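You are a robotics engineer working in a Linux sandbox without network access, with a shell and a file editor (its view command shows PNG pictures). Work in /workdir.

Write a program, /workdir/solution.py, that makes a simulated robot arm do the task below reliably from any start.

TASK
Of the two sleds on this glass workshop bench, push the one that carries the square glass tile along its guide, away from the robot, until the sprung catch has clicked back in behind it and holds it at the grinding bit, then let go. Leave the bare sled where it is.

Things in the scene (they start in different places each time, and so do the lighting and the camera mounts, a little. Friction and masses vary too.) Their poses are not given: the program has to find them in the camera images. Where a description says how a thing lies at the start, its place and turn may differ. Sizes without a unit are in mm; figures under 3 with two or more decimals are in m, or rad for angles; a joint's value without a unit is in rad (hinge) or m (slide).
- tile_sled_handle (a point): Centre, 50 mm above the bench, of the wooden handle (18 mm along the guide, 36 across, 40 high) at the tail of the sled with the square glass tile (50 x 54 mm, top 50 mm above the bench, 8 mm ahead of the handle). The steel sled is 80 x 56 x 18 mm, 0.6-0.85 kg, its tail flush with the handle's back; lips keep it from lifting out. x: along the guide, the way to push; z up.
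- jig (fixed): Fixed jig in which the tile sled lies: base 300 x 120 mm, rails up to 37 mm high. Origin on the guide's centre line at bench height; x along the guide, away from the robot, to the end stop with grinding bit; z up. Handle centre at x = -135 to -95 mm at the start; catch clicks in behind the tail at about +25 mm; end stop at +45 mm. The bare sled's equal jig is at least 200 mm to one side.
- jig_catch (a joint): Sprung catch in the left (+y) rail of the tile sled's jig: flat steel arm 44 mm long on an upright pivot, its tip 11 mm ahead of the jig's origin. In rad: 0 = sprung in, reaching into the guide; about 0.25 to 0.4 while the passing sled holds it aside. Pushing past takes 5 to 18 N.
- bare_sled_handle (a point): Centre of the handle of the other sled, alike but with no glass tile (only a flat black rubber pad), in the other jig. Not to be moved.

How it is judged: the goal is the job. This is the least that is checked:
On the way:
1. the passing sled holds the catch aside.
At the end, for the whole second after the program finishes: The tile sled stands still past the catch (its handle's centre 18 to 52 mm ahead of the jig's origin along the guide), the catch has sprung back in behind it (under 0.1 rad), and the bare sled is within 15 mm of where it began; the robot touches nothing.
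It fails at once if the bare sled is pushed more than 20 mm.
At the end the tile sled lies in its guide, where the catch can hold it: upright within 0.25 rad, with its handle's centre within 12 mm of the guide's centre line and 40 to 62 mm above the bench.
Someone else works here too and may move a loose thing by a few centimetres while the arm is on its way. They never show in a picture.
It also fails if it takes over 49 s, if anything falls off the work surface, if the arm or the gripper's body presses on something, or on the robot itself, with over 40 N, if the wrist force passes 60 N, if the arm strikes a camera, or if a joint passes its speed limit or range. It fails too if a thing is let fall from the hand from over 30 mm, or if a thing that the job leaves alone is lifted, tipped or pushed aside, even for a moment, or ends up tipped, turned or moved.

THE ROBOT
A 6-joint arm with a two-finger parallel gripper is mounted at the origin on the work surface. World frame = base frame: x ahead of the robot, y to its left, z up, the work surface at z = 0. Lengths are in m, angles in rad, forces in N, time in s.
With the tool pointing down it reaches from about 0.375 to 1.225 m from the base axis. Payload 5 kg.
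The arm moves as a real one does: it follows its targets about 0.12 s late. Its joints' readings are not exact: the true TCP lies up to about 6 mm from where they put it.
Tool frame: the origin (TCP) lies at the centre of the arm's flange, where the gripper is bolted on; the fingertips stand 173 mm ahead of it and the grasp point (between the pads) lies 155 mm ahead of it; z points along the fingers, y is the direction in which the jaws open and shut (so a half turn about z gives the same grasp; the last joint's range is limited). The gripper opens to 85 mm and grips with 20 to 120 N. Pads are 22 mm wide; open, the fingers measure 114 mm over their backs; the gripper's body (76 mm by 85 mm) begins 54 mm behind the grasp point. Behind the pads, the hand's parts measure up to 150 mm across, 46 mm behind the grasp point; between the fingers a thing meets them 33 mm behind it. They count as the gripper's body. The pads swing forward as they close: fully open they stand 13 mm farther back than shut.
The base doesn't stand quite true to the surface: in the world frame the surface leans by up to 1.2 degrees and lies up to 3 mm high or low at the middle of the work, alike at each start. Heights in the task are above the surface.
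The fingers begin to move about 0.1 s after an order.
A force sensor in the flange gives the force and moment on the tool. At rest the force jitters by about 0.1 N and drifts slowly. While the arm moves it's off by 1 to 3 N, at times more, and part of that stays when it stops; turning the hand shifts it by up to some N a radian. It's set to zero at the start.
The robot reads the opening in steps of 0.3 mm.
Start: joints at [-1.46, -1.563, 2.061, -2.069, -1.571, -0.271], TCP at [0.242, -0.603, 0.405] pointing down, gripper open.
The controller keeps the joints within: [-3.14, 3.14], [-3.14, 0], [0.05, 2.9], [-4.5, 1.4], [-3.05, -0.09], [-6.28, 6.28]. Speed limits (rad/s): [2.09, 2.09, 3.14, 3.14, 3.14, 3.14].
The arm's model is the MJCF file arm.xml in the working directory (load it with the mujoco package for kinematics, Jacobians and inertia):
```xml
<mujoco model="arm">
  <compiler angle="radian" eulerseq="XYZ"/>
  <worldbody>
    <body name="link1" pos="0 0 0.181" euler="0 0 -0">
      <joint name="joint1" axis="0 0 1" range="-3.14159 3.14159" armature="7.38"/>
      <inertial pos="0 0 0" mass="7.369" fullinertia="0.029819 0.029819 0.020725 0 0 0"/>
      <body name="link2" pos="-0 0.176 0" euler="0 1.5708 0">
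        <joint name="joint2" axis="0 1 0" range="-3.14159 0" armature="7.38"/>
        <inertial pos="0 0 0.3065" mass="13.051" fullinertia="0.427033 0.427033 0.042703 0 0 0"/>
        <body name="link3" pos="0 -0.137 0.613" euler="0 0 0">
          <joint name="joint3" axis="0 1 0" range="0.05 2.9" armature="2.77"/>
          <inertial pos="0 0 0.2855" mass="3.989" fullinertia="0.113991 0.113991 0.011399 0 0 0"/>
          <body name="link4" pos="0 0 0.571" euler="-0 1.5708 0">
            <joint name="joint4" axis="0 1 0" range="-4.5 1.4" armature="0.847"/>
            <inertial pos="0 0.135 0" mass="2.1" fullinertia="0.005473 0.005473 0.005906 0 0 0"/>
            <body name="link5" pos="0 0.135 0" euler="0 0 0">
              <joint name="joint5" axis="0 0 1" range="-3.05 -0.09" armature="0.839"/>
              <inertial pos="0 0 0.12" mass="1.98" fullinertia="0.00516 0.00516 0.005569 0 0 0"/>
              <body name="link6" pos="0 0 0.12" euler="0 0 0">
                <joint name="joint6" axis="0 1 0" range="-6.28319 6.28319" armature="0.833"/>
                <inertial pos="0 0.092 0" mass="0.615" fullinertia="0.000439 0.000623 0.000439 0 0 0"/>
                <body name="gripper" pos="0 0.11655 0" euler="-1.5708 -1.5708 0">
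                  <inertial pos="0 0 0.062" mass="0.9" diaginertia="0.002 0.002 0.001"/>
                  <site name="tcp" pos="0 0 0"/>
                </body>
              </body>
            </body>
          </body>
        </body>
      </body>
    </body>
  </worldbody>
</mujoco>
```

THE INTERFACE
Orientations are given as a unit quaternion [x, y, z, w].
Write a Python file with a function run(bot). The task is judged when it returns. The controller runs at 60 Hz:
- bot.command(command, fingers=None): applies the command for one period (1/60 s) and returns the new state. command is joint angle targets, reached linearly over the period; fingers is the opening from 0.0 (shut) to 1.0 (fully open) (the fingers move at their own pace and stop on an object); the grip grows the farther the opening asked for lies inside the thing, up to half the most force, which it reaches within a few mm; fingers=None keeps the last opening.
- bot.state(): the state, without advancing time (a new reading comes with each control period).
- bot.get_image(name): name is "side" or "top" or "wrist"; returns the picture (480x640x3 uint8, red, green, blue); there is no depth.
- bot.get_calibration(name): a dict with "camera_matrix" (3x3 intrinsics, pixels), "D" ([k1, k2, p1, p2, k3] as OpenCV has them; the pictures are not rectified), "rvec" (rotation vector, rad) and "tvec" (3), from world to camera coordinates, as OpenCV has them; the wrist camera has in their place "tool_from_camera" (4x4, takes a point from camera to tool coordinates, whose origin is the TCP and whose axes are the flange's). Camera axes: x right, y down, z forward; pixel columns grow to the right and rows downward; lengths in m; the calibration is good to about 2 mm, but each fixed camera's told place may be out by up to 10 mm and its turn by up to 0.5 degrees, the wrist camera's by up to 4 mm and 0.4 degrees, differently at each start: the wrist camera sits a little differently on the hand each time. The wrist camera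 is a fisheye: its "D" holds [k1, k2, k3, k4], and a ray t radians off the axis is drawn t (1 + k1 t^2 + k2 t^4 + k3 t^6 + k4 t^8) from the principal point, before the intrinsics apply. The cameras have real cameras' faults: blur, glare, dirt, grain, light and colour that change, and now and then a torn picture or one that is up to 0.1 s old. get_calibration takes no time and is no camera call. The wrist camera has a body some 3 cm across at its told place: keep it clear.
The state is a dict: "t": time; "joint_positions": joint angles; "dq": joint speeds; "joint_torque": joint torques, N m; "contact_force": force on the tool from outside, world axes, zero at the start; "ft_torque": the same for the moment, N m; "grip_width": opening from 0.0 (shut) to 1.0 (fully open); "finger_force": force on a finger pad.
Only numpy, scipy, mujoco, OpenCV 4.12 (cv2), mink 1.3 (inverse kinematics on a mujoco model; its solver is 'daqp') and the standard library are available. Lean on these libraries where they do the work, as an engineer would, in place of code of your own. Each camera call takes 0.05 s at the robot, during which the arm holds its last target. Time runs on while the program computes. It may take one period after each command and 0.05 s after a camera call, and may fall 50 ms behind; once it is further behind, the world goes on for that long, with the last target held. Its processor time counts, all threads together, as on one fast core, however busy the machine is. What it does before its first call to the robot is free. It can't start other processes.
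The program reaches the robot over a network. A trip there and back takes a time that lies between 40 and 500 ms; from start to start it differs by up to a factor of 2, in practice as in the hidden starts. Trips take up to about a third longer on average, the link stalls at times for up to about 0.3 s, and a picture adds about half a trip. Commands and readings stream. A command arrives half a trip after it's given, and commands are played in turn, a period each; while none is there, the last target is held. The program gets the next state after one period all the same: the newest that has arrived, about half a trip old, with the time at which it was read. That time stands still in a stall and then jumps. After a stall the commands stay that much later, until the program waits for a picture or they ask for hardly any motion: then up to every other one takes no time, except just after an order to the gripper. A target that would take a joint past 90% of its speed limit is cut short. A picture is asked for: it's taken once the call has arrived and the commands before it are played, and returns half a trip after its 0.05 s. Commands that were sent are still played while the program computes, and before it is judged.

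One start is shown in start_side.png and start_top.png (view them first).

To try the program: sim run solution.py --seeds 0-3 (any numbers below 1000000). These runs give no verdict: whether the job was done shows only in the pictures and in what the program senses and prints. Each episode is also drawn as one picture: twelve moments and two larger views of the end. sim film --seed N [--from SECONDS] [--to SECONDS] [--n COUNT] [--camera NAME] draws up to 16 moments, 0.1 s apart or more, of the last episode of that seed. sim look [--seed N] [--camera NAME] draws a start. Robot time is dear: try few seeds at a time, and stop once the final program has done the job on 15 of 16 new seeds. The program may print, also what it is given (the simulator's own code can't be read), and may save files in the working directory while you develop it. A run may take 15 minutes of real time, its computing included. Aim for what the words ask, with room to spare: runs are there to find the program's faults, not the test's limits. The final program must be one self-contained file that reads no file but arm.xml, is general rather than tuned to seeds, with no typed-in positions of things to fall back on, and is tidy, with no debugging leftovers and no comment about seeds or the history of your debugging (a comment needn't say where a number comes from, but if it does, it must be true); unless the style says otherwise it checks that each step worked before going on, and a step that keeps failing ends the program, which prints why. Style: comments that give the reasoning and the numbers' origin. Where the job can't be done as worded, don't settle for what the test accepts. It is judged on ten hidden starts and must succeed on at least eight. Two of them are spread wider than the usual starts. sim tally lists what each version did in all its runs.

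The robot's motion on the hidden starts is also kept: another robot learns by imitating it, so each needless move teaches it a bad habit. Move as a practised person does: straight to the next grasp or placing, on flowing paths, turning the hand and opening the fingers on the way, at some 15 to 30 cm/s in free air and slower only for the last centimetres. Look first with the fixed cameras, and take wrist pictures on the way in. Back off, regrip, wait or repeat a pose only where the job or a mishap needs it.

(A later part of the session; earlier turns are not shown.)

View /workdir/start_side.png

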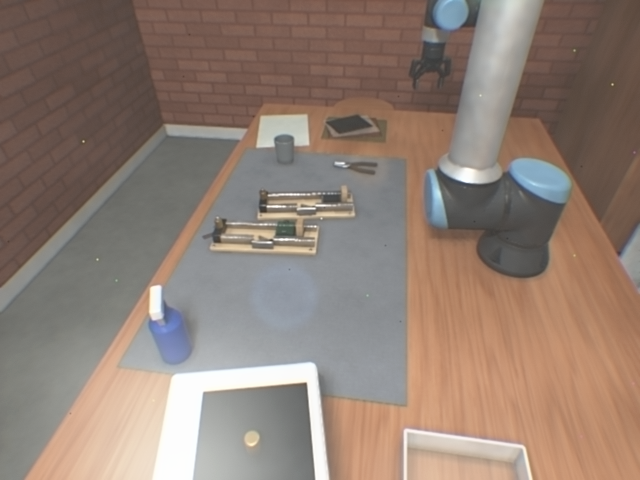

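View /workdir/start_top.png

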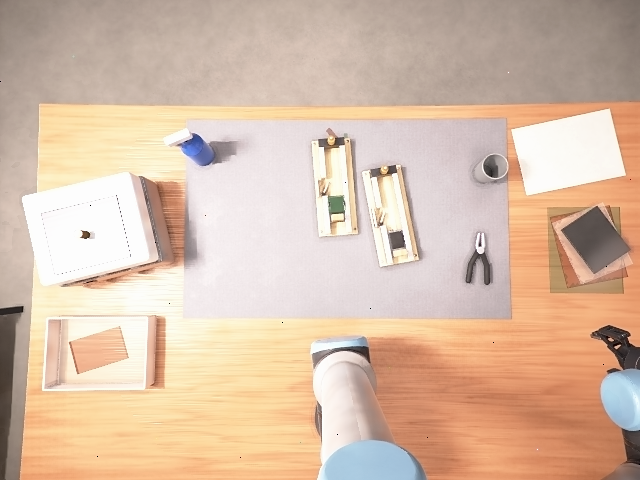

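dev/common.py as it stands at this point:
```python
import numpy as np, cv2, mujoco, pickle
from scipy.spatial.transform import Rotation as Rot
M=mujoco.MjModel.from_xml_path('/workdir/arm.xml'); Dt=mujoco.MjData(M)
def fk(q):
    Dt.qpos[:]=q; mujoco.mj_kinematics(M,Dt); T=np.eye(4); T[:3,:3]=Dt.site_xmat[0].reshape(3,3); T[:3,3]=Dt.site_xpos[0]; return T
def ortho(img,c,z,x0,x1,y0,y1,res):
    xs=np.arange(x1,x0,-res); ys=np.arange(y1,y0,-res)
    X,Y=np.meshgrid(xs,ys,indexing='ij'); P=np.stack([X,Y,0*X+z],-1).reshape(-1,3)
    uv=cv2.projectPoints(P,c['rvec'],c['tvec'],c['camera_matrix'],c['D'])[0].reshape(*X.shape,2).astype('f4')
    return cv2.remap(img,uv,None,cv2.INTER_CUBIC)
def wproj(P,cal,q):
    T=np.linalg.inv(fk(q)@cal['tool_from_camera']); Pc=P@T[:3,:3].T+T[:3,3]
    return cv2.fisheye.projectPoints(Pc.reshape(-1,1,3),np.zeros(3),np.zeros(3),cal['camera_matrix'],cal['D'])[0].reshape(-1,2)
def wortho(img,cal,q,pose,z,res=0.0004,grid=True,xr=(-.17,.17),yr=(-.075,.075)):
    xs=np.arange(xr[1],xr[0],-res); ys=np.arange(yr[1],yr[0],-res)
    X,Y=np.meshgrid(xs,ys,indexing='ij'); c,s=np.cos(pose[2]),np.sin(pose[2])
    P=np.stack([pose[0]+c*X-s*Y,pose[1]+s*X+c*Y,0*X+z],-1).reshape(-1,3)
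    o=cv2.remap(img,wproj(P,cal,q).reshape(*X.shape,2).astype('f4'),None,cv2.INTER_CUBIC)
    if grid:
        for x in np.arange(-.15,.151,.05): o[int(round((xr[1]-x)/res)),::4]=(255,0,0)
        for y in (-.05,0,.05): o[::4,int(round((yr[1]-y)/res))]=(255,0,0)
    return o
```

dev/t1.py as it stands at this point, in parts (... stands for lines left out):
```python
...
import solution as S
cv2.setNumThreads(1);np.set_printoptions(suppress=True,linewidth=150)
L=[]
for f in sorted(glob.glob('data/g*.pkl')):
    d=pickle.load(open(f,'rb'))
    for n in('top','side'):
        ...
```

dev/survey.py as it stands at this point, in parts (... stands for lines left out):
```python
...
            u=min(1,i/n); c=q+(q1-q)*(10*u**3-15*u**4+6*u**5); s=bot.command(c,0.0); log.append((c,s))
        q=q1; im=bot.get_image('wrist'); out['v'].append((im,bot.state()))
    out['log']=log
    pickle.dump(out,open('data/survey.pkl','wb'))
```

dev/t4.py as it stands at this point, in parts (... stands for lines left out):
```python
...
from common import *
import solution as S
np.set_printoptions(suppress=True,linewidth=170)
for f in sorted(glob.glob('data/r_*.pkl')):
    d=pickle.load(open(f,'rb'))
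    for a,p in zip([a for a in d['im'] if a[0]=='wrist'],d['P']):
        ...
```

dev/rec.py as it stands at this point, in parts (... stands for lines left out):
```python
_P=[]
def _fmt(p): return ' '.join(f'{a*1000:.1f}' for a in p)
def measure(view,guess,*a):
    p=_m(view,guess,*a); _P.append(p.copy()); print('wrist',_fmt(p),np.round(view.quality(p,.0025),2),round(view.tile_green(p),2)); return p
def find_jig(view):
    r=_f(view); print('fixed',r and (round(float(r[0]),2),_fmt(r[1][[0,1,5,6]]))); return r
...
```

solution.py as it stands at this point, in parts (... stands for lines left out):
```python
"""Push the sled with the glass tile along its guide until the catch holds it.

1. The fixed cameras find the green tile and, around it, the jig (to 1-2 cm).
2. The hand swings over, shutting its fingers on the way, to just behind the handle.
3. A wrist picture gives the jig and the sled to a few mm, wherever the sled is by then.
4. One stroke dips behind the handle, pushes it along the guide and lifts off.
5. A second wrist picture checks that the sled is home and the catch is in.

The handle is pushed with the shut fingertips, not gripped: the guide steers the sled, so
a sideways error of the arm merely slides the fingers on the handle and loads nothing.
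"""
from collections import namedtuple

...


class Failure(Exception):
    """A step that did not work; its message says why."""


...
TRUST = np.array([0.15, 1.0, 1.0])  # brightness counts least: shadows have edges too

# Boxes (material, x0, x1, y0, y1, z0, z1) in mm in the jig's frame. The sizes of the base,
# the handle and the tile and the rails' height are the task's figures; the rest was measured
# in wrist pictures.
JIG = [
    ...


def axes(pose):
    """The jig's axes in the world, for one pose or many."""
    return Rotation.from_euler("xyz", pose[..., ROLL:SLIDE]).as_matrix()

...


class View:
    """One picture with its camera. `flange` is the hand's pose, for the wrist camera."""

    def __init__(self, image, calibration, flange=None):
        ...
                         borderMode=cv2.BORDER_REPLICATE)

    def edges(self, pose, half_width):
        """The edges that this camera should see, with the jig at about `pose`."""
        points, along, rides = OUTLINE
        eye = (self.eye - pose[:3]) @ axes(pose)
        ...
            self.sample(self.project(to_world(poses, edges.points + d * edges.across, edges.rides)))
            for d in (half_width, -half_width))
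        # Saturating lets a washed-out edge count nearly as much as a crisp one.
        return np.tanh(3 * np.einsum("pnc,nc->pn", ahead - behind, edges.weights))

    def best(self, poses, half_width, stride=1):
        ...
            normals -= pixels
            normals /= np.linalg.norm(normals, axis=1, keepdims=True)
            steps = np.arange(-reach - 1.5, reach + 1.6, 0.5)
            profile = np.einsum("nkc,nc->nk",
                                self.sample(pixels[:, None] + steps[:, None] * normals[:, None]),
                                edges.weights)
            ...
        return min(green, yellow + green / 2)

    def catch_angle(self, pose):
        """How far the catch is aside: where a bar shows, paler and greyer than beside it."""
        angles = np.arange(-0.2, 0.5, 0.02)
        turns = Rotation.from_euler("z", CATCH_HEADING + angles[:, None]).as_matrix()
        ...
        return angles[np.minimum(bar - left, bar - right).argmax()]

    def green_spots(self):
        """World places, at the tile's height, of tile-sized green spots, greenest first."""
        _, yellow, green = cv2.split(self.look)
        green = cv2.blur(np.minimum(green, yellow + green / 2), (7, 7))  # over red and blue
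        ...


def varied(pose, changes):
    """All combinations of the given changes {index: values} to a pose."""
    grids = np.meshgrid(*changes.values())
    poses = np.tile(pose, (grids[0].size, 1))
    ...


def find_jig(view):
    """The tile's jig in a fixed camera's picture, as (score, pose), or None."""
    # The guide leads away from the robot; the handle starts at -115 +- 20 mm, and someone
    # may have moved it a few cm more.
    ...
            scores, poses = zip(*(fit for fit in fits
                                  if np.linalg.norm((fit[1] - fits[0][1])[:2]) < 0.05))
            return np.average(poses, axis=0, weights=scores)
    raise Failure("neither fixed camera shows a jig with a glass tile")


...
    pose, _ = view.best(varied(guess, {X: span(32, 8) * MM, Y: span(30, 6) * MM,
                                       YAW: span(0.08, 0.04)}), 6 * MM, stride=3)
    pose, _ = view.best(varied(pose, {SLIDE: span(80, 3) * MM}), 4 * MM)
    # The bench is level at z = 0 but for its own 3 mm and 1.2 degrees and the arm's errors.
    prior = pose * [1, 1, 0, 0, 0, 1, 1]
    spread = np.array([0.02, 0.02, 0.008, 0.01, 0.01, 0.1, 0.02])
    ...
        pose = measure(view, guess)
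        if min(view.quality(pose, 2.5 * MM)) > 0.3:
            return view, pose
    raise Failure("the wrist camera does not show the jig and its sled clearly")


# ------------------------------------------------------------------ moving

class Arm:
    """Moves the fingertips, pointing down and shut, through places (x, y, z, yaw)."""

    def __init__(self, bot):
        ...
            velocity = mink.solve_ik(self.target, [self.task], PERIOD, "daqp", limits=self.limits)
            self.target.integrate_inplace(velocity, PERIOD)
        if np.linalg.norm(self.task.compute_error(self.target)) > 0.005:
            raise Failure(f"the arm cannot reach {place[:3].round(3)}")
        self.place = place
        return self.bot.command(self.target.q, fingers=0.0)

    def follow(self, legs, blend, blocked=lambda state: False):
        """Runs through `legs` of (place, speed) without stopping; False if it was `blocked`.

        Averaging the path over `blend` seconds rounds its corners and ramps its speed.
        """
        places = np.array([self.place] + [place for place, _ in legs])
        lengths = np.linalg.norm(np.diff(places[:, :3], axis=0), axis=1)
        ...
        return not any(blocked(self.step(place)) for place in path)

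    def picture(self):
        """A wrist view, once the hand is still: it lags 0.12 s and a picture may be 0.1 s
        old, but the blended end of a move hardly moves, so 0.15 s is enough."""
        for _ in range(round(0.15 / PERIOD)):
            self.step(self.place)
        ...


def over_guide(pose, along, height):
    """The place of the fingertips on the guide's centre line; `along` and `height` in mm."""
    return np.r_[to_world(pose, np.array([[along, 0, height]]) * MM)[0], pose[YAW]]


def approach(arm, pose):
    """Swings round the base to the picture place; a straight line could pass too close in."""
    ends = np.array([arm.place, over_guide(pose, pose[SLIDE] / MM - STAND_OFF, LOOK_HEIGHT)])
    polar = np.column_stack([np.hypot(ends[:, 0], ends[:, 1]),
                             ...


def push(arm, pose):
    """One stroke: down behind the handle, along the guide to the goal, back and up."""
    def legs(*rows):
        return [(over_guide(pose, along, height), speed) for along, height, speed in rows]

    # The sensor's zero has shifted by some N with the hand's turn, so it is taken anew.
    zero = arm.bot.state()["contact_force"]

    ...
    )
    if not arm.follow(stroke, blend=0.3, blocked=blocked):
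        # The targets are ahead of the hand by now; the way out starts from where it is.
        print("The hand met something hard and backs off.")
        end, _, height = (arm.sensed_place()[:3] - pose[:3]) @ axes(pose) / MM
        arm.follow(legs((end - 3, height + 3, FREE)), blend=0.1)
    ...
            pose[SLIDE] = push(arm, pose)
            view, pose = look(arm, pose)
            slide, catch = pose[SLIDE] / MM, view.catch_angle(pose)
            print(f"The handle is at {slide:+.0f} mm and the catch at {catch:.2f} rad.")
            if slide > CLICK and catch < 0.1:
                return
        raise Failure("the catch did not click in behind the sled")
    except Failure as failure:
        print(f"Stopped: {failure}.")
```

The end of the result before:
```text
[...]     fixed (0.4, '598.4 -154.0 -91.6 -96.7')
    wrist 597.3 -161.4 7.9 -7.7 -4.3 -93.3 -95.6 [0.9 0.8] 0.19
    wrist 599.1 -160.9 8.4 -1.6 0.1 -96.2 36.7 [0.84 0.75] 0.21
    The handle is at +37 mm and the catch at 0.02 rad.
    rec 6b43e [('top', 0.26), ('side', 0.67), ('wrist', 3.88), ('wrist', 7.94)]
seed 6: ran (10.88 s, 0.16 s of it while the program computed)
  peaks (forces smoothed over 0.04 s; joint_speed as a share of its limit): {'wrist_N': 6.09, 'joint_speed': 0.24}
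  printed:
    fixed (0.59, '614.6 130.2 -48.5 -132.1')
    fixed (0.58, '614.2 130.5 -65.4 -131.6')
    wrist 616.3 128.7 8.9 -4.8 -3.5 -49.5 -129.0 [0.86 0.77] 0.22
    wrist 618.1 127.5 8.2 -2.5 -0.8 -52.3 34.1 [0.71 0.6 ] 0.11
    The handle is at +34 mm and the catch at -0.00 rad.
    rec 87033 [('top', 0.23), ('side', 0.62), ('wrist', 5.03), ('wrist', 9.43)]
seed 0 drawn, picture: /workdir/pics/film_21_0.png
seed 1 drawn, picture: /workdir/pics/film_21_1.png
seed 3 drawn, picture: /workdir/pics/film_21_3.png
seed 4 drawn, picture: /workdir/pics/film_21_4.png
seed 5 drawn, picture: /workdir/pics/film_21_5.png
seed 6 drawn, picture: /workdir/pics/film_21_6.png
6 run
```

```bash
cd /workdir; cat > dev/t5.py <<'E'
import sys,glob;sys.path[:0]=['dev','.']
from common import *
from solution import *
np.set_printoptions(suppress=True,linewidth=170)
def gg(v,p):
    _,y,g=v.patch(p,TILE_TOP,True)-v.patch(p,LIP_TOPS); return np.round([min(g,y+g/2),(g+y+g/2)/2],2)
def alljigs(v):
    L=v.look[...,0];sp=cv2.blur(cv2.morphologyEx(cv2.blur(L,(5,5)),cv2.MORPH_BLACKHAT,np.ones((27,27))),(7,7))
    r,c=np.nonzero((sp==cv2.dilate(sp,np.ones((15,15))))&(sp>.03))
    rays=cv2.convertPointsToHomogeneous(cv2.undistortPoints(np.float64([c,r]).T[:,None],v.K,v.D))[:,0]@v.R.T
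    P=v.eye+rays*(.04-v.eye[2])/rays[:,2:];P=P[(P[:,0]>.4)&(P[:,0]<.7)&(abs(P[:,1])<.35)]
    poses = varied(np.zeros(7), {YAW: span(0.48, 0.06), SLIDE: (span(24, 12) - 115) * MM});tile = to_world(poses, TILE_CENTRE[None], rides=True)[:, 0];o=[]
    for s in P:
        s[2]=.045;p,sc=v.best(poses+np.pad(s-tile,((0,0),(0,4))),.007,3)
        if sc>.25:
            p=v.refine(p,p,np.array([0.02, 0.02, 1e-4, 1e-4, 1e-4, 0.1, 0.02]),(3,2));q=v.quality(p,.004)
            if min(q)>.15:o.append((p,q))
    return o
for f in sorted(glob.glob('data/g*.pkl')):
    d=pickle.load(open(f,'rb'))
    for n in('top','side'):
        v=View(d[n][0],d[n+'_cal']);print(f[5:8],n[:3],*[f'| {p[:2].round(2)} {np.round(q,2)} {gg(v,p)}' for p,q in alljigs(v)])
d=pickle.load(open('data/survey.pkl','rb'))
for im,s in d['v'][:3]:
    v=View(im,d['cal'],fk(s['joint_positions']));p=measure(v,np.array([.57,-.159,0,0,0,-.31,-.12]));print('bare',np.round(v.quality(p,.0025),2),gg(v,p))
k=4;T=np.full((36*k,56*k),1.,'f4')
def poly(P,c): P=np.array(P,float);P=np.r_[P,P[::-1]*[-1,1]];cv2.fillPoly(T,[np.int32(np.round((P+[28,8])*k))],c)
poly([(15,6.7),(18.5,10),(21,28)],0);poly([(9,0),(11,26)],.6);poly([(2.2,0),(2.4,26)],.1)
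for f in sorted(glob.glob('data/r_*.pkl')):
    d=pickle.load(open(f,'rb'));W=[a for a in d['im'] if a[0]=='wrist'];o=[];ps=[]
    for a,p in zip(W,d['P']):
        v=View(a[1],a[2],fk(a[3]['joint_positions']));p=measure(v,p);ps.append(p)
        w=cv2.resize(v.look[254:314,293:369,0],None,fx=k,fy=k);_,m,_,loc=cv2.minMaxLoc(cv2.matchTemplate(w,T,cv2.TM_CCOEFF_NORMED))
        o.append((gg(v,p),round(m,2),np.array(loc)/k+[293+28-.375,254+8-.375]))
    tips=[((fk(s['joint_positions'])[:3]@np.r_[FINGERTIP,1]-ps[0][:3])@axes(ps[0]))[0] for q,s in d['log'][W[0][4]:W[1][4]]]
    print(f[7:12],'handle-tip',round((ps[1][6]-max(tips))*1000,1),*o[0],*o[1],'z',round(ps[0][2]*1000,1))
E
python3 dev/t5.py
```

```text
g00 top | [ 0.63 -0.1 ] [0.66 0.23] [-0.01 -0.  ]
g00 sid | [ 0.62 -0.09] [0.52 0.15] [-0.04 -0.  ] | [0.68 0.13] [0.59 0.42] [0.18 0.24] | [0.67 0.14] [0.49 0.17] [-0.12  0.02]
g01 top | [ 0.63 -0.06] [0.45 0.48] [0.22 0.25]
g01 sid | [ 0.64 -0.07] [0.54 0.6 ] [0.16 0.23]
g02 top | [ 0.64 -0.04] [0.71 0.36] [0.18 0.18] | [0.59 0.13] [0.78 0.26] [-0.06  0.02]
g02 sid | [ 0.63 -0.04] [0.54 0.56] [0.18 0.22] | [0.6  0.13] [0.69 0.26] [0.01 0.02]
g03 top | [0.64 0.07] [0.77 0.32] [0.29 0.32]
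g03 sid | [0.64 0.07] [0.47 0.55] [0.24 0.29]
g04 top | [ 0.67 -0.12] [0.61 0.22] [-0.05 -0.04] | [0.66 0.21] [0.74 0.68] [0.21 0.22]
g04 sid | [ 0.67 -0.11] [0.58 0.25] [-0.06 -0.01] | [0.66 0.21] [0.65 0.36] [0.15 0.18]
g05 top | [ 0.59 -0.16] [0.5  0.58] [0.14 0.21]
g05 sid | [ 0.59 -0.15] [0.44 0.39] [0.15 0.2 ]
g06 top | [ 0.57 -0.16] [0.78 0.28] [-0.02 -0.01] | [0.52 0.12] [0.81 0.22] [-0.03  0.06]
g06 sid | [0.52 0.1 ] [0.68 0.62] [0.13 0.18]
g07 top | [ 0.64 -0.1 ] [0.8  0.29] [-0.06  0.01] | [0.61 0.13] [0.68 0.58] [0.24 0.26]
g07 sid
g08 top | [0.55 0.06] [0.78 0.27] [-0.06  0.04] | [ 0.54 -0.14] [0.71 0.28] [0.25 0.26]
g08 sid | [ 0.54 -0.14] [0.53 0.66] [0.16 0.23] | [0.55 0.07] [0.66 0.23] [-0.    0.02]
g09 top | [ 0.64 -0.03] [0.34 0.45] [0.19 0.2 ]
g09 sid | [ 0.63 -0.01] [0.55 0.54] [0.09 0.15]
g10 top
g10 sid | [ 0.58 -0.14] [0.38 0.19] [-0.08 -0.01] | [0.51 0.22] [0.6  0.64] [0.12 0.2 ]
g11 top | [0.57 0.03] [0.61 0.23] [0.22 0.22]
g11 sid | [ 0.61 -0.17] [0.42 0.23] [-0.05 -0.  ]
bare [0.87 0.33] [-0.02 -0.02]
bare [0.87 0.32] [-0.03 -0.02]
bare [0.88 0.07] [-0.04 -0.02]
1c187 handle-tip 16.9 [0.15 0.21] 0.93 [333.125 277.125] [0.14 0.22] 0.88 [332.875 277.375] z 9.7
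4330e handle-tip 18.8 [0.18 0.2 ] 0.9 [331.375 274.625] [0.19 0.2 ] 0.83 [331.375 274.875] z 9.9
4469a handle-tip 16.8 [0.12 0.14] 0.93 [328.875 275.625] [0.12 0.14] 0.83 [329.125 275.625] z 7.1
6b43e handle-tip 20.9 [0.19 0.2 ] 0.92 [332.375 269.125] [0.21 0.22] 0.89 [332.375 269.375] z 7.9
7c3ec handle-tip 16.2 [0.12 0.14] 0.95 [331.875 277.125] [0.11 0.13] 0.9 [331.625 277.625] z 6.9
83e31 handle-tip 18.9 [0.3  0.35] 0.9 [331.125 270.625] [0.3  0.36] 0.88 [331.375 271.375] z 5.0
87033 handle-tip 18.3 [0.22 0.25] 0.87 [332.625 275.375] [0.11 0.17] 0.82 [332.875 275.125] z 8.9
ff295 handle-tip 16.4 [0.2  0.22] 0.9 [326.875 276.125] [0.19 0.21] 0.9 [326.875 276.375] z 10.0
```

```bash
cd /workdir; cat > solution.py <<'E'
"""Push the sled with the glass tile along its guide until the catch holds it.

1. The fixed cameras find the green tile and, around it, the jig (to 1-2 cm).
2. The hand swings over, shutting its fingers on the way, to just behind the handle.
3. A wrist picture gives the jig and the sled to about 2 mm, wherever the sled is by then.
4. One stroke dips behind the handle, pushes it along the guide and lifts off.
5. A second wrist picture checks that the sled is past the catch and the catch is in.

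The handle is pushed with the shut fingertips, not gripped: the guide steers the sled, so
a sideways error of the stiff arm merely slides the fingers on the handle.
"""
from collections import namedtuple

import cv2
import mink
import mujoco
import numpy as np
from scipy.optimize import least_squares
from scipy.spatial.transform import Rotation

MM = 1e-3
PERIOD = 1 / 60
TRIES = 3  # of any step, before giving up


class Failure(Exception):
    """A step that did not work; its message says why."""


# ------------------------------------------------------------------ the jig's model

# How each material looks, as log (brightness, yellowness, greenness) relative to the grey
# mat; rough values. Only differences across an edge are used, and a difference of logs
# hardly changes with the light's strength or colour.
LOOKS = {
    "mat": (0.0, 0.0, 0.0),
    "wood": (0.1, 0.45, -0.15),
    "steel": (0.3, 0.05, 0.0),
    "flank": (-0.2, 0.25, -0.05),  # upright steel, which shows the wood's colour
    "black": (-0.8, 0.0, 0.0),
    "glass": (-0.6, 0.2, 0.45),
}
TRUST = np.array([0.15, 1.0, 1.0])  # brightness counts least: shadows have edges too

# Boxes (material, x0, x1, y0, y1, z0, z1) in mm in the jig's frame. The sizes of the base,
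# the handle and the tile and the rails' height are the task's figures; the rest was read
# from wrist pictures.
JIG = [
    ("wood", -152, 148, -60, 60, 0, 12),  # base
    ("steel", -152, 116, -40, -23, 33, 37),  # right lip
    ("steel", -152, -34, 23, 40, 33, 37),  # left lip, behind the catch
    ("steel", 21, 116, 23, 40, 33, 37),  # left lip, ahead of the catch
    ("flank", -152, 116, -40, -29, 12, 33),  # the rails under those lips
    ("flank", -152, -34, 29, 40, 12, 33),
    ("flank", 21, 116, 29, 40, 12, 33),
    ("steel", -35, 24, 50, 56, 12, 42),  # plate beside the catch
    ("black", 116, 138, -40, 40, 12, 42),  # end stop
    ("wood", 118, 134, -9, 9, 42, 72),  # grinding bit: brass is as yellow as wood
]
SLED = [  # x counts from the handle's centre
    ("black", -9, 69, -28, 28, 12, 30),  # steel body, mostly dark between the lips
    ("wood", -9, 9, -18, 18, 30, 70),  # handle
    ("glass", 17, 67, -27, 27, 30, 50),  # tile
]
BOXES = np.array([box[1:] for box in JIG + SLED]) * MM
BOX_LOOKS = np.array([LOOKS[box[0]] for box in JIG + SLED])
TILE_CENTRE = np.array([42, 0, 45]) * MM  # a little under its top: its side shows as well
TILE_TOP = np.array([(x, y, 50) for x in range(27, 58, 5) for y in range(-15, 16, 5)]) * MM
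LIP_TOPS = np.array([(x, y, 37) for x in (-70, -60, -50, -40, 30, 40, 50, 60)
                     for y in (-32, 32)]) * MM
# The top of the catch's pivot and the way its arm points when sprung in, from wrist pictures.
CATCH_PIVOT = np.array([-27, 36.5, 30]) * MM
CATCH_HEADING = -0.48

# A pose is (x, y, z, roll, pitch, yaw) of the jig, then the handle's place along the guide.
X, Y, Z, ROLL, PITCH, YAW, SLIDE = range(7)

# The model's edges fall into groups that tell different things: the jig's sides where the
# guide lies, the jig's ends how far along it the stop is, and the sled's where the sled is.
SIDES, ENDS, RIDING = GROUPS = range(3)

# Points on edges, each with the direction across its edge, its group, and weights that turn
# the change of look across it into 1 if that is as the model expects.
Edges = namedtuple("Edges", "points across group weights")


def axes(pose):
    """The jig's axes in the world, for one pose or many."""
    return Rotation.from_euler("xyz", pose[..., ROLL:SLIDE]).as_matrix()


def to_world(pose, points, rides=False):
    """Takes points of the jig, or that ride on the sled, to the world; one pose or many."""
    points = points + (pose[..., SLIDE, None] * rides)[..., None] * [1, 0, 0]
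    return points @ np.swapaxes(axes(pose), -1, -2) + pose[..., None, :3]


def outline(step):
    """Points, `step` apart, on the boxes' level edges, with their directions and groups."""
    rows = []
    for i, (x0, x1, y0, y1, z0, z1) in enumerate(BOXES):
        for z in (z0, z1):
            corners = np.array([(x0, y0, z), (x1, y0, z), (x1, y1, z), (x0, y1, z)])
            for a, b in zip(corners, np.roll(corners, -1, axis=0)):
                length = np.linalg.norm(b - a)
                n = max(1, round(length / step))
                group = RIDING if i >= len(JIG) else ENDS if a[0] == b[0] else SIDES
                rows += [(a + (k + 0.5) / n * (b - a), (b - a) / length, group) for k in range(n)]
    return [np.array(column) for column in zip(*rows)]


OUTLINE = outline(6 * MM)


def cast(eye, points, slide):
    """The look of what rays from `eye` through `points` hit, and how far out (1 = the point)."""
    boxes = BOXES.copy()
    boxes[len(JIG):, :2] += slide
    rays = (points - eye)[:, None]
    low, high = (boxes[:, 0::2] - eye) / rays, (boxes[:, 1::2] - eye) / rays
    enter = np.minimum(low, high).max(axis=-1)
    enter[enter > np.maximum(low, high).min(axis=-1)] = np.inf
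    depth = enter.min(axis=1)
    look = np.where(np.isinf(depth)[:, None], LOOKS["mat"], BOX_LOOKS[enter.argmin(axis=1)])
    return look, depth


# ------------------------------------------------------------------ the hand's model

FINGERTIP = np.array([0, 0, 173]) * MM  # in the tool frame, fingers shut
PUSHING_EDGE = FINGERTIP + [11 * MM, 0, 0]  # half a pad's width toward the wrist camera
ZOOM = 4  # the fingers are matched at this many samples a pixel
SKETCH_TIP = np.array([28, 8])  # the pushing edge's pixel in the sketch


def sketch_fingers():
    """The shut fingers as the wrist camera sees them; outlines read from its pictures."""
    sketch = np.ones((36 * ZOOM, 56 * ZOOM), np.float32)
    for shade, half in [(0.0, [(15, 6.7), (18.5, 10), (21, 28)]),  # black fingers
                        (0.6, [(9, 0), (11, 26)]),  # grey pads
                        (0.1, [(2.2, 0), (2.4, 26)])]:  # dark line where the pads meet
        corners = np.array(half + [(-u, v) for u, v in reversed(half)])
        cv2.fillPoly(sketch, [np.int32(np.round((corners + SKETCH_TIP) * ZOOM))], shade)
    return sketch


FINGER_SKETCH = sketch_fingers()


# ------------------------------------------------------------------ seeing

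class View:
    """One picture with its camera. `flange` is the hand's pose, for the wrist camera."""

    def __init__(self, image, calibration, flange=None):
        # The blur tames grain, and the offset keeps the logs of dark pixels quiet.
        r, g, b = cv2.split(cv2.log(cv2.GaussianBlur(np.float32(image), (0, 0), 0.8) + 20))
        self.look = cv2.merge([(r + g + b) / 3, (r + g) / 2 - b, g - r])
        self.K, self.D = calibration["camera_matrix"], calibration["D"]
        self.fisheye = flange is not None
        self.size = np.array(image.shape[1::-1])  # of the part that shows the bench
        if self.fisheye:
            camera = flange @ calibration["tool_from_camera"]
            self.R, self.eye = camera[:3, :3], camera[:3, 3]
            edge = flange[:3, :3] @ PUSHING_EDGE + flange[:3, 3]
            self.align_with_fingers(edge)
            self.size[1] = self.project(edge)[1]  # the hand fills the rows below
        else:
            self.R = Rotation.from_rotvec(calibration["rvec"]).as_matrix().T
            self.eye = -self.R @ calibration["tvec"]

    def align_with_fingers(self, edge):
        """Shifts the wrist camera's told place (up to 4 mm out) until the fingers' pushing
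        edge is drawn where it is seen, so that the jig is measured from the fingers."""
        margin = 11  # pixels: 4 mm and 0.4 degrees make about 7 at the fingertips
        left, top = np.int32(np.round(self.project(edge))) - SKETCH_TIP - margin
        height, width = np.array(FINGER_SKETCH.shape) // ZOOM + 2 * margin
        window = cv2.resize(self.look[top:top + height, left:left + width, 0], None,
                            fx=ZOOM, fy=ZOOM)
        _, match, _, corner = cv2.minMaxLoc(
            cv2.matchTemplate(window, FINGER_SKETCH, cv2.TM_CCOEFF_NORMED))
        if match < 0.7:  # clear pictures give 0.8 and more; GOAL allows for the told place
            return
        pixel = (np.array(corner) + 0.5) / ZOOM - 0.5 + SKETCH_TIP + (left, top)
        ray = self.R @ np.r_[cv2.fisheye.undistortPoints(pixel[None, None], self.K, self.D)[0, 0], 1]
        self.eye = edge - ray * (ray @ (edge - self.eye)) / (ray @ ray)

    def project(self, points):
        """Pixels of world points. (cv2's projectPoints also works out Jacobians, which a
        search has no use for. The fixed cameras' distortion is purely radial.)"""
        x, y, z = np.moveaxis((points - self.eye) @ self.R, -1, 0)
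        r = np.sqrt(x * x + y * y) + 1e-9
        if self.fisheye:
            t = np.arctan2(r, z)
            scale = t * np.polyval([*self.D[::-1], 1], t * t) / r
        else:
            scale = np.polyval([*self.D[[4, 1, 0]], 1], (r / z) ** 2) / z
        return np.stack([self.K[0, 0] * scale * x + self.K[0, 2],
                         self.K[1, 1] * scale * y + self.K[1, 2]], axis=-1)

    def sample(self, pixels):
        """The look at a 2-D array of pixels."""
        return cv2.remap(self.look, np.float32(pixels), None, cv2.INTER_LINEAR,
                         borderMode=cv2.BORDER_REPLICATE)

    def edge_pixels(self, pose, edges, aside=0.0):
        """Pixels of the edge points, each moved `aside` across its edge."""
        return self.project(
            to_world(pose, edges.points + aside * edges.across, edges.group == RIDING))

    def edges(self, pose, half_width, stride=1):
        """The edges that this camera should see, with the jig at about `pose`."""
        points, along, group = (a[::stride] for a in OUTLINE)
        eye = (self.eye - pose[:3]) @ axes(pose)
        placed = points + np.outer(group == RIDING, [pose[SLIDE], 0, 0])
        pixels = self.project(to_world(pose, placed))
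        shown = ((pixels > 8) & (pixels < self.size - 8)).all(axis=1)
        shown[shown] = cast(eye, placed[shown], pose[SLIDE])[1] > 0.995
        points, along, group, placed = (a[shown] for a in (points, along, group, placed))
        across = np.cross(along, placed - eye)
        across /= np.linalg.norm(across, axis=1, keepdims=True)
        change = (cast(eye, placed + half_width * across, pose[SLIDE])[0]
                  - cast(eye, placed - half_width * across, pose[SLIDE])[0])
        strength = (TRUST * change ** 2).sum(axis=1)
        keep = strength > 0.05  # leaves out edges between materials that look alike
        return Edges(points[keep], across[keep], group[keep],
                     TRUST * change[keep] / strength[keep, None])

    def scores(self, poses, half_width, groups=GROUPS, stride=1):
        """For each pose and group: 1 if its edges are there, to within `half_width`; 0 if not."""
        edges = self.edges(poses.mean(axis=0), half_width, stride)
        edges = Edges(*(a[np.isin(edges.group, groups)] for a in edges))
        if not len(edges.points):
            return np.zeros((len(poses), len(groups)))
        change = (self.sample(self.edge_pixels(poses, edges, half_width))
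                  - self.sample(self.edge_pixels(poses, edges, -half_width)))
        # Saturating lets a washed-out edge count nearly as much as a crisp one.
        agreement = np.tanh(3 * np.einsum("pnc,nc->pn", change, edges.weights))
        members = edges.group[:, None] == np.array(groups)
        return agreement @ members / np.maximum(members.sum(axis=0), 1)

    def best(self, poses, half_width, groups=GROUPS, stride=1):
        """The pose that scores best, and its score."""
        scores = self.scores(poses, half_width, groups, stride).mean(axis=1)
        return poses[scores.argmax()], scores.max()

    def find_edges(self, pose, edges, reach):
        """Looks `reach` pixels to each side of each edge: those found, their pixels and normals."""
        pixels = self.edge_pixels(pose, edges)
        normals = self.edge_pixels(pose, edges, MM) - pixels
        normals /= np.linalg.norm(normals, axis=1, keepdims=True)
        steps = np.arange(-reach - 1.5, reach + 1.6, 0.5)
        looks = self.sample(pixels[:, None] + steps[:, None] * normals[:, None])
        profile = np.einsum("nkc,nc->nk", looks, edges.weights)
        slope = profile[:, 4:] - profile[:, :-4]  # over two pixels
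        peak = slope[:, 1:-1].argmax(axis=1) + 1
        a, b, c = (slope[np.arange(len(peak)), peak + k] for k in (-1, 0, 1))
        found = (b > 0.1) & (b > a) & (b >= c)
        # A parabola through the peak and its neighbours places it between the samples.
        offset = steps[2:-2][peak] + 0.25 * (a - c) / np.minimum(a - 2 * b + c, -1e-6)
        seen = pixels + offset[:, None] * normals
        return Edges(*(a[found] for a in edges)), seen[found], normals[found]

    def refine(self, pose, spread, reaches):
        """Fits the pose to the edges found near it, with a weak pull (`spread`) toward the
        pose given, set flat on the bench."""
        prior = pose.copy()
        prior[[Z, ROLL, PITCH]] = 0
        for reach in reaches:
            edges = self.edges(pose, 2 * MM)
            if not len(edges.points):
                break
            edges, seen, normals = self.find_edges(pose, edges, reach)

            def residuals(p):
                error = ((self.edge_pixels(p, edges) - seen) * normals).sum(axis=1)
                # Cauchy's loss, on the edges only, discounts those that were shadows.
                return np.r_[np.sign(error) * np.sqrt(np.log1p(error ** 2)), (p - prior) / spread]

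            pose = least_squares(residuals, pose, x_scale=spread, max_nfev=6).x
        return pose

    def tile_green(self, pose):
        """How much greener the sled's top is than the steel lips, which carry the same cast."""
        tile, lips = (
            np.median(self.sample(self.project(to_world(pose[None], points, rides)))[0], axis=0)
            for points, rides in ((TILE_TOP, True), (LIP_TOPS, False)))
        return (tile - lips) @ [0, 0.5, 0.75]  # log green less the mean of log red and blue

    def catch_angle(self, pose):
        """How far the catch is aside: where a bar shows, paler and greyer than beside it."""
        angles = np.arange(-0.2, 0.5, 0.02)
        turns = Rotation.from_euler("z", CATCH_HEADING + angles[:, None]).as_matrix()

        def paleness(aside):
            # Along the arm's middle part: the handle can hide its tip.
            line = np.array([(x, aside, 0) for x in range(14, 36, 2)]) * MM
            points = to_world(pose, CATCH_PIVOT + line @ turns.transpose(0, 2, 1))
            return self.sample(self.project(points)).mean(axis=1) @ [0.5, -1, 0]

        return angles[(paleness(0) - np.maximum(paleness(6), paleness(-6))).argmax()]

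    def green_spots(self):
        """World places, at the tile's height, of tile-sized green spots, greenest first."""
        _, yellow, green = cv2.split(self.look)
        green = cv2.blur(np.minimum(green, yellow + green / 2), (7, 7))  # over red and blue
        # The tile is about 15 pixels wide in both fixed cameras; the top-hat drops what is
        # much wider, and with it any colour cast.
        window = np.ones((27, 27), np.uint8)
        spots = cv2.blur(cv2.morphologyEx(green, cv2.MORPH_TOPHAT, window), (7, 7))
        rows, columns = np.nonzero((spots == cv2.dilate(spots, window)) & (spots > 0.03))
        if not len(rows):
            return []
        order = np.argsort(-spots[rows, columns])
        flat = cv2.undistortPoints(np.float64([columns, rows]).T[order, None], self.K, self.D)
        rays = cv2.convertPointsToHomogeneous(flat)[:, 0] @ self.R.T
        places = self.eye + rays * (TILE_CENTRE[2] - self.eye[2]) / rays[:, 2:]
        # The tile is below the camera, ahead of the robot and within its reach.
        reach = np.hypot(places[:, 0], places[:, 1])
        return places[(rays[:, 2] < 0) & (places[:, 0] > 0.2) & (reach > 0.3) & (reach < 1.2)][:12]


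def varied(pose, changes):
    """All combinations of the given changes {index: values} to a pose."""
    grids = np.meshgrid(*changes.values())
    poses = np.tile(pose, (grids[0].size, 1))
    poses[:, list(changes)] += np.stack([g.ravel() for g in grids], axis=1)
    return poses


def span(limit, step):
    return np.arange(-limit, limit + step / 2, step)


def find_jig(view):
    """The tile's jig in a fixed camera's picture, as (score, pose), or None."""
    # The guide leads away from the robot; the handle starts at -115 +- 20 mm, and someone
    # may have moved it a few cm more.
    poses = varied(np.zeros(7), {YAW: span(0.9, 0.06), SLIDE: (span(60, 10) - 105) * MM})
    tile = to_world(poses, TILE_CENTRE[None], rides=True)[:, 0]
    # From this far off, height and lean can't be told, so they are held at zero.
    spread = np.array([0.01, 0.01, 1e-4, 1e-4, 1e-4, 0.05, 0.01])
    for spot in view.green_spots():
        pose, score = view.best(poses + np.pad(spot - tile, ((0, 0), (0, 4))), 7 * MM, stride=3)
        if score < 0.22:
            continue
        pose = view.refine(pose, spread, (3, 2))
        score = view.scores(pose[None], 4 * MM).mean()
        # Measured: clutter scores up to about 0.2, a jig in a clear picture 0.4 to 0.8; the
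        # black pad's green is up to 0.04 and the tile's 0.15 or more.
        if score > 0.25 and view.tile_green(pose) > 0.08:
            return score, pose
    return None


def locate(bot):
    """First poses for the tile's jig, likeliest first. Glare can blind either fixed camera,
    so both are asked; there is a second pose only if they disagree."""
    for _ in range(TRIES):
        fits = [find_jig(View(bot.get_image(name), bot.get_calibration(name)))
                for name in ("top", "side")]
        fits = sorted(filter(None, fits), key=lambda fit: -fit[0])
        if not fits:
            continue
        scores, poses = zip(*fits)
        if np.linalg.norm((poses[0] - poses[-1])[:2]) > 0.06:
            return poses
        return [np.average(poses, axis=0, weights=scores)]  # their errors partly cancel
    raise Failure("neither fixed camera shows a jig with a glass tile")


def measure(view, guess):
    """The jig and its sled in a wrist picture, from a guess good to 4 cm."""
    # The jig is found without the sled, which may have been moved and would mislead.
    pose, _ = view.best(varied(guess, {X: span(40, 10) * MM, Y: span(42, 6) * MM,
                                       YAW: span(0.08, 0.04)}), 6 * MM, [SIDES, ENDS], stride=3)
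    along = np.r_[axes(pose)[:, 0], 0, 0, 0, 0]
    poses = varied(pose, {Z: span(12, 6) * MM})[:, None] + span(45, 3)[:, None] * MM * along
    pose, _ = view.best(poses.reshape(-1, 7), 4 * MM, [SIDES, ENDS])
    pose, _ = view.best(varied(pose, {SLIDE: span(90, 3) * MM}), 4 * MM, [RIDING])
    # Height and lean are free too: the bench's and the arm's errors add up to about 1 cm.
    return view.refine(pose, np.array([0.01, 0.01, 0.005, 0.005, 0.005, 0.05, 0.01]), (5, 3, 2))


def look(arm, guess):
    """Measures the jig with the wrist camera: (view, pose). An unclear picture is retaken."""
    fits = []
    for _ in range(TRIES):
        view = arm.picture()
        pose = measure(view, guess)
        fits.append((view.scores(pose[None], 2.5 * MM).min(), view, pose))
        if fits[-1][0] > 0.45:
            break
    score, view, pose = max(fits, key=lambda fit: fit[0])
    if score < 0.25:
        raise Failure("the wrist camera does not show the jig and its sled clearly")
    return view, pose


# ------------------------------------------------------------------ moving

class Arm:
    """Moves the fingertips, pointing down and shut, through places (x, y, z, yaw)."""

    def __init__(self, bot):
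        self.bot = bot
        model = mujoco.MjModel.from_xml_path("arm.xml")
        self.target = mink.Configuration(model)
        self.reading = mink.Configuration(model)
        self.task = mink.FrameTask("tcp", "site", position_cost=1.0, orientation_cost=0.3)
        self.limits = [mink.ConfigurationLimit(model)]
        self.target.update(bot.state()["joint_positions"])
        self.place = self.sensed_place()  # from here on, the place last commanded

    def flange(self):
        self.reading.update(self.bot.state()["joint_positions"])
        return self.reading.get_transform_frame_to_world("tcp", "site").as_matrix()

    def sensed_place(self):
        flange = self.flange()
        return np.r_[flange[:3, :3] @ FINGERTIP + flange[:3, 3],
                     np.arctan2(flange[1, 0], flange[0, 0])]

    def step(self, place):
        """Commands one period and returns the state."""
        turn = mink.SO3.from_rpy_radians(np.pi, 0, place[3])
        self.task.set_target(mink.SE3.from_rotation_and_translation(
            turn, place[:3] - turn.apply(FINGERTIP)))
        for _ in range(2):  # the place is at most a few mm from the last one
            velocity = mink.solve_ik(self.target, [self.task], PERIOD, "daqp", limits=self.limits)
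            self.target.integrate_inplace(velocity, PERIOD)
        if np.linalg.norm(self.task.compute_error(self.target)) > 0.005:
            raise Failure(f"the arm cannot reach {place[:3].round(3)}")
        self.place = place
        return self.bot.command(self.target.q, fingers=0.0)

    def follow(self, legs, blend, blocked=lambda state: False):
        """Runs through `legs` of (place, speed) without stopping; False if it was `blocked`.

        Averaging the path over `blend` seconds rounds its corners and ramps its speed.
        """
        places = np.array([self.place] + [place for place, _ in legs])
        lengths = np.linalg.norm(np.diff(places[:, :3], axis=0), axis=1)
        times = np.r_[0, np.cumsum(np.maximum(lengths / [speed for _, speed in legs], PERIOD))]
        window = np.hanning(round(blend / PERIOD) + 2)[1:-1]
        ticks = np.arange(PERIOD - blend, times[-1] + blend, PERIOD)
        path = np.column_stack([np.convolve(np.interp(ticks, times, column), window, "valid")
                                for column in places.T]) / window.sum()
        return not any(blocked(self.step(place)) for place in path[1:])

    def picture(self):
        """A wrist view, once the hand is still: it lags 0.12 s and a picture may be 0.1 s
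        old, but the blended end of a move hardly moves, so 0.15 s is enough."""
        for _ in range(round(0.15 / PERIOD)):
            self.step(self.place)
        image = self.bot.get_image("wrist")
        return View(image, self.bot.get_calibration("wrist"), self.flange())


# ------------------------------------------------------------------ the job

# The handle's centre along the guide, in mm. The catch clicks at 25 and the end stop is at
# 45. The arm is too stiff, and the network too slow, to feel for that stop safely, so the
# push ends between the two, clear of both by more than the wrist camera's error.
CLICK, GOAL = 25, 36
CATCH_IN = 0.12  # rad: halfway between sprung in (0) and held aside (0.25 or more)

# For the fingertips, in mm.
TOUCH = 20  # behind the handle's centre when pushing: half the handle (9) and half a pad (11)
STAND_OFF = 50  # behind the handle's centre for a picture: the jig is then in full view
LOOK_HEIGHT = 110  # 40 over the handle, ample for the bench's lean and the arm's error
PUSH_HEIGHT = 47  # 10 over the rails, and low on the handle (30 to 70), so the sled rocks least

FREE, NEAR, PUSH, GENTLE = 0.28, 0.15, 0.09, 0.04  # speeds, m/s
FORCE_LIMIT = 30  # N: well over the catch's 18 at most, and half of what the wrist may take


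def over_guide(pose, along, height):
    """The place of the fingertips on the guide's centre line; `along` and `height` in mm.

    With the tool's x along the guide, the wrist camera is over the sled, and the fingers
    are loaded edgeways, where their linkage can't fold.
    """
    return np.r_[to_world(pose, np.array([[along, 0, height]]) * MM)[0], pose[YAW]]


def approach(arm, pose):
    """Swings round the base to the picture place; a straight line could pass too close in."""
    ends = np.array([arm.place, over_guide(pose, pose[SLIDE] / MM - STAND_OFF, LOOK_HEIGHT)])
    polar = np.column_stack([np.hypot(ends[:, 0], ends[:, 1]),
                             np.arctan2(ends[:, 1], ends[:, 0]), ends[:, 2:]])
    arm.follow([(np.array([r * np.cos(angle), r * np.sin(angle), z, yaw]), FREE)
                for r, angle, z, yaw in np.linspace(*polar, 16)[1:]], blend=0.7)


def go_to_tile_sled(arm, guesses):
    """Brings the hand behind the tile sled's handle and returns the pose measured there."""
    for guess in guesses:
        approach(arm, guess)
        view, pose = look(arm, guess)
        # Close up, the black pad's green is about 0 and it scores about 0.33 as a tile.
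        # Glare can bleach the real tile, but then its outline still shows.
        if view.tile_green(pose) > 0.05 or view.scores(pose[None], 2.5 * MM)[0, RIDING] > 0.5:
            return pose
    raise Failure("seen close up, the sled has no glass tile")


def push(arm, pose):
    """One stroke: down behind the handle, along the guide to the goal, back and up.

    Returns where along the guide the handle should be now.
    """
    def legs(*rows):
        return [(over_guide(pose, along, height), speed) for along, height, speed in rows]

    # The sensor's zero has shifted by some N with the hand's turn, so it is taken anew.
    zero = arm.bot.state()["contact_force"]

    def blocked(state):
        return np.linalg.norm(state["contact_force"] - zero) > FORCE_LIMIT

    touch, end, height = pose[SLIDE] / MM - TOUCH, GOAL - TOUCH, PUSH_HEIGHT
    stroke = legs(
        (touch - 30, 85, NEAR),  # in line while still higher than the handle
        (touch - 26, height + 7, NEAR),  # well behind it, in case it has just been moved
        (touch - 16, height, NEAR),
        (touch - 5, height, PUSH),
        (touch + 6, height, GENTLE),  # meets the handle softly, so the sled isn't flung
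        (max(end - 10, touch + 6), height, PUSH),
        (end, height, GENTLE),  # nor does it coast on at the end
    )
    if not arm.follow(stroke, blend=0.3, blocked=blocked):
        print("The hand met something hard and backs off.")
        # The targets have run ahead of the hand; the way out starts from where it is.
        end, _, height = (arm.sensed_place()[:3] - pose[:3]) @ axes(pose) / MM
        arm.follow(legs((end, height, FREE)), blend=0.05)
    # Backwards first, so that the fingers don't drag the handle up.
    arm.follow(legs((end - 10, height + 5, PUSH), (end + TOUCH - STAND_OFF, LOOK_HEIGHT, NEAR)),
               blend=0.3)
    return (end + TOUCH) * MM


def latch(arm, pose):
    """Pushes until a picture shows the sled past the catch and the catch in behind it."""
    for _ in range(TRIES):
        # With the sled well past the click, more pushing can't help: only look again.
        if pose[SLIDE] / MM < CLICK + 5:
            pose[SLIDE] = push(arm, pose)
        view, pose = look(arm, pose)
        slide, catch = pose[SLIDE] / MM, view.catch_angle(pose)
        print(f"The handle is at {slide:+.0f} mm and the catch at {catch:.2f} rad.")
        if slide > CLICK and catch < CATCH_IN:
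            return
    raise Failure("the catch was not seen to click in behind the sled")


def run(bot):
    try:
        guesses = locate(bot)
        arm = Arm(bot)
        latch(arm, go_to_tile_sled(arm, guesses))
        print("Done: the catch holds the tile sled.")
    except Failure as failure:
        print(f"Stopped: {failure}.")
E
sed -i 's/np.round(view.quality(p,.0025),2)/view.scores(p[None],.0025)[0].round(2)/' dev/rec.py
cat > dev/t6.py <<'E'
import sys,glob,time;sys.path[:0]=['dev','.']
from common import *
from solution import *
cv2.setNumThreads(1);np.set_printoptions(suppress=True,linewidth=170);rng=np.random.default_rng(0)
def degrade(im,k,c):
    f=im.astype('f4');Yy,Xx=np.mgrid[:480,:640]
    if k==1: f=f*.4+rng.normal(0,7,f.shape)
    if k==2: f=f*1.7+25+rng.normal(0,4,f.shape)
    if k==3:
        a=.6*np.exp(-((Xx-c[0]-rng.normal(0,40))**2+(Yy-c[1]-rng.normal(0,40))**2)/2/70**2)[...,None];f=f*(1-a)+a*np.array([235,235,255])
    if k==4: r=int(c[1]+rng.uniform(-80,80));f[r:]=np.roll(f[r:],int(rng.choice([-20,-8,8,20])),1)
    if k==5: f=cv2.GaussianBlur(f,(0,0),2)*rng.uniform(.8,1.2,3)
    return f.clip(0,255).astype('u1')
if __name__=='__main__':
  for f in sorted(glob.glob('data/g*.pkl')):
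    d=pickle.load(open(f,'rb'));print(f[5:8],end=' ')
    for n in('top','side'):
        t=time.process_time();v=View(d[n][0],d[n+'_cal']);r=find_jig(v);t=time.process_time()-t
        print(n,r and (round(float(r[0]),2),(r[1]*1000).round()[[0,1,5,6]].tolist(),round(float(v.tile_green(r[1])),2)),round(t,2),end=' | ')
    print()
  R={}
  for f in sorted(glob.glob('data/r_*.pkl')):
    d=pickle.load(open(f,'rb'));W=[a for a in d['im'] if a[0]=='wrist'];ps=[]
    for j,(a,p) in enumerate(zip(W,d['P'])):
        F=fk(a[3]['joint_positions']);t=time.process_time();v=View(a[1],a[2],F);p=measure(v,p);t=time.process_time()-t;ps.append(p)
        print(f[7:12],(p*1000).round(1),v.scores(p[None],.0025)[0].round(2),round(v.tile_green(p),2),round(v.catch_angle(p),2),round(t,2))
        for k in range(6):
          for _ in range(3):
            g=p+rng.uniform(-1,1,7)*([.03,.03,0,0,0,.06,.05] if j==0 else [.004,.004,.002,0,0,.01,.015])
            if j==0:g[2:5]=0
            w=View(degrade(a[1],k,(330,150)),a[2],F);q=measure(w,g);e=(q-p)*1000
            R.setdefault((j>0,k),[]).append([*abs(e[[0,1,2,5,6]]),w.scores(q[None],.0025).min(),w.tile_green(q),abs(w.catch_angle(q)-v.catch_angle(p))])
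    tips=[((fk(s['joint_positions'])[:3]@np.r_[FINGERTIP,1]-ps[0][:3])@axes(ps[0]))[0] for q,s in d['log'][W[0][4]:W[1][4]]]
    print('   handle-tip',round((ps[1][6]-max(tips))*1000,1))
  for k,r in sorted(R.items()):
    r=np.array(r);bad=(r[:,0]>4)|(r[:,1]>8)|(r[:,4]>5);print(k,'max err',r[:,:5].max(0).round(1),'score min/med',r[:,5].min().round(2),np.median(r[:,5]).round(2),'green',r[:,6].min().round(2),'catch',(r[:,7]>.1).sum(),'bad',r[bad,5].round(2))
E
python3 dev/t6.py
```

```text
g00 top None 0.31 | side (0.51, [679.0, 134.0, -186.0, -99.0], 0.24) 0.07 | 
g01 top (0.48, [635.0, -60.0, 180.0, -135.0], 0.24) 0.14 | side (0.55, [637.0, -73.0, 152.0, -136.0], 0.23) 0.09 | 
g02 top (0.66, [637.0, -40.0, 33.0, -133.0], 0.2) 0.09 | side (0.58, [642.0, -39.0, 34.0, -137.0], 0.22) 0.07 | 
g03 top (0.72, [640.0, 68.0, -174.0, -116.0], 0.36) 0.1 | side (0.49, [640.0, 70.0, -171.0, -111.0], 0.3) 0.07 | 
g04 top (0.69, [659.0, 206.0, -168.0, -111.0], 0.22) 0.08 | side (0.56, [661.0, 211.0, -180.0, -115.0], 0.18) 0.11 | 
g05 top (0.55, [593.0, -156.0, -94.0, -98.0], 0.21) 0.12 | side (0.4, [595.0, -154.0, -94.0, -93.0], 0.2) 0.07 | 
g06 top (0.76, [523.0, 118.0, 113.0, -117.0], 0.28) 0.07 | side (0.64, [520.0, 105.0, 108.0, -119.0], 0.18) 0.08 | 
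g07 top (0.63, [615.0, 130.0, -48.0, -132.0], 0.26) 0.1 | side (0.59, [617.0, 130.0, -61.0, -134.0], 0.19) 0.07 | 
g08 top (0.7, [539.0, -142.0, -107.0, -121.0], 0.28) 0.08 | side (0.55, [544.0, -140.0, -112.0, -119.0], 0.22) 0.07 | 
g09 top (0.42, [641.0, -30.0, 106.0, -120.0], 0.2) 0.1 | side (0.52, [626.0, -8.0, 119.0, -115.0], 0.15) 0.08 | 
g10 top None 0.3 | side (0.6, [511.0, 223.0, -182.0, -113.0], 0.2) 0.1 | 
g11 top (0.59, [566.0, 29.0, -144.0, -100.0], 0.24) 0.1 | side (0.51, [572.0, 37.0, -147.0, -100.0], 0.14) 0.09 | 
1c187 [ 688.7  122.     8.    -0.7   -4.7 -196.7  -98.2] [0.82 0.66 0.74] 0.21 -0.04 0.14
1c187 [ 689.8  121.1    8.3    1.6    2.1 -199.1   32.4] [0.79 0.44 0.69] 0.22 0.02 0.08
   handle-tip 20.2
4330e [ 637.8  -37.4    9.    -7.8   -1.8   31.5 -129.2] [0.91 0.66 0.84] 0.2 -0.02 0.14
4330e [639.9 -37.3   9.2  -2.3  -0.   29.9  34.6] [0.91 0.5  0.76] 0.2 0.02 0.08
   handle-tip 20.7
4469a [ 527.1  119.3    5.9  -14.    -3.9  112.4 -115. ] [0.89 0.74 0.78] 0.14 -0.08 0.11
4469a [529.3 120.    5.6  -6.8   0.6 106.6  29.1] [0.88 0.6  0.68] 0.14 -0.04 0.09
   handle-tip 19.2
6b43e [ 595.6 -160.4    8.8   -7.8   -4.6  -93.3  -95.6] [0.93 0.74 0.8 ] 0.2 -0.02 0.11
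6b43e [ 597.5 -159.8    9.4   -0.8    0.6  -97.    36.7] [0.93 0.56 0.75] 0.22 0.02 0.1
   handle-tip 19.0
7c3ec [ 653.8  200.5    5.2   -6.8   -7.1 -170.1 -108. ] [0.9  0.71 0.7 ] 0.14 -0.0 0.12
7c3ec [ 655.2  199.6    4.4   -0.8   -0.6 -167.7    1.8] [0.88 0.7  0.53] 0.13 0.34 0.09
7c3ec [ 655.3  199.7    4.    -2.1    2.  -168.1   44.2] [0.67 0.56 0.55] 0.05 0.04 0.08
   handle-tip 19.6
83e31 [ 647.6   63.4    5.4  -10.5   -5.9 -165.  -113.4] [0.93 0.79 0.9 ] 0.35 -0.02 0.1
83e31 [ 649.2   62.2    5.6   -5.7    3.6 -171.4   34.8] [0.91 0.56 0.87] 0.36 -0.0 0.11
   handle-tip 18.2
87033 [ 618.7  129.6    7.8   -4.9   -3.4  -49.5 -129. ] [0.89 0.64 0.77] 0.25 -0.02 0.1
87033 [620.2 128.7   7.5  -2.3   0.1 -53.1  34.3] [0.78 0.5  0.6 ] 0.17 -0.0 0.08
   handle-tip 20.8
ff295 [ 641.6  -75.8    8.7   -6.1   -6.5  176.4 -131.6] [0.92 0.65 0.85] 0.22 -0.02 0.1
ff295 [644.  -75.7   7.5  -2.3  -0.1 178.9  31.8] [0.89 0.54 0.77] 0.21 0.04 0.08
   handle-tip 18.7
(False, 0) max err [0.1 0.  0.1 0.1 0.1] score min/med 0.64 0.68 green 0.14 catch 0 bad []
(False, 1) max err [1.8 0.4 2.  2.5 1.8] score min/med 0.5 0.65 green 0.1 catch 0 bad []
(False, 2) max err [13.1  3.9  7.2 12.2 13.1] score min/med 0.14 0.54 green 0.08 catch 1 bad [0.14 0.14 0.14 0.24 0.26]
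(False, 3) max err [1.4 0.2 0.6 0.7 5.2] score min/med 0.22 0.45 green -0.0 catch 0 bad [0.3]
(False, 4) max err [  3.7   5.8   2.7 105.8   5.6] score min/med 0.26 0.55 green 0.13 catch 9 bad [0.37]
(False, 5) max err [1.  0.8 2.  1.3 1.4] score min/med 0.51 0.64 green 0.11 catch 0 bad []
(True, 0) max err [0.1 0.  0.1 0.5 0.1] score min/med 0.45 0.54 green 0.05 catch 0 bad []
(True, 1) max err [0.6 0.5 1.3 6.3 3.8] score min/med 0.39 0.46 green 0.02 catch 0 bad []
(True, 2) max err [19.4 16.6  7.6 61.8 17. ] score min/med 0.03 0.42 green 0.08 catch 5 bad [0.08 0.07 0.03]
(True, 3) max err [0.8 0.3 1.3 3.9 6.2] score min/med 0.16 0.3 green -0.02 catch 0 bad [0.22 0.25]
(True, 4) max err [18.8 24.8  4.9 76.5 19.4] score min/med 0.11 0.41 green 0.04 catch 4 bad [0.28 0.47 0.11 0.4  0.41 0.27 0.13 0.49 0.56 0.16 0.39 0.33]
(True, 5) max err [0.6 0.7 1.9 8.3 0.8] score min/med 0.35 0.49 green 0.04 catch 0 bad []
```

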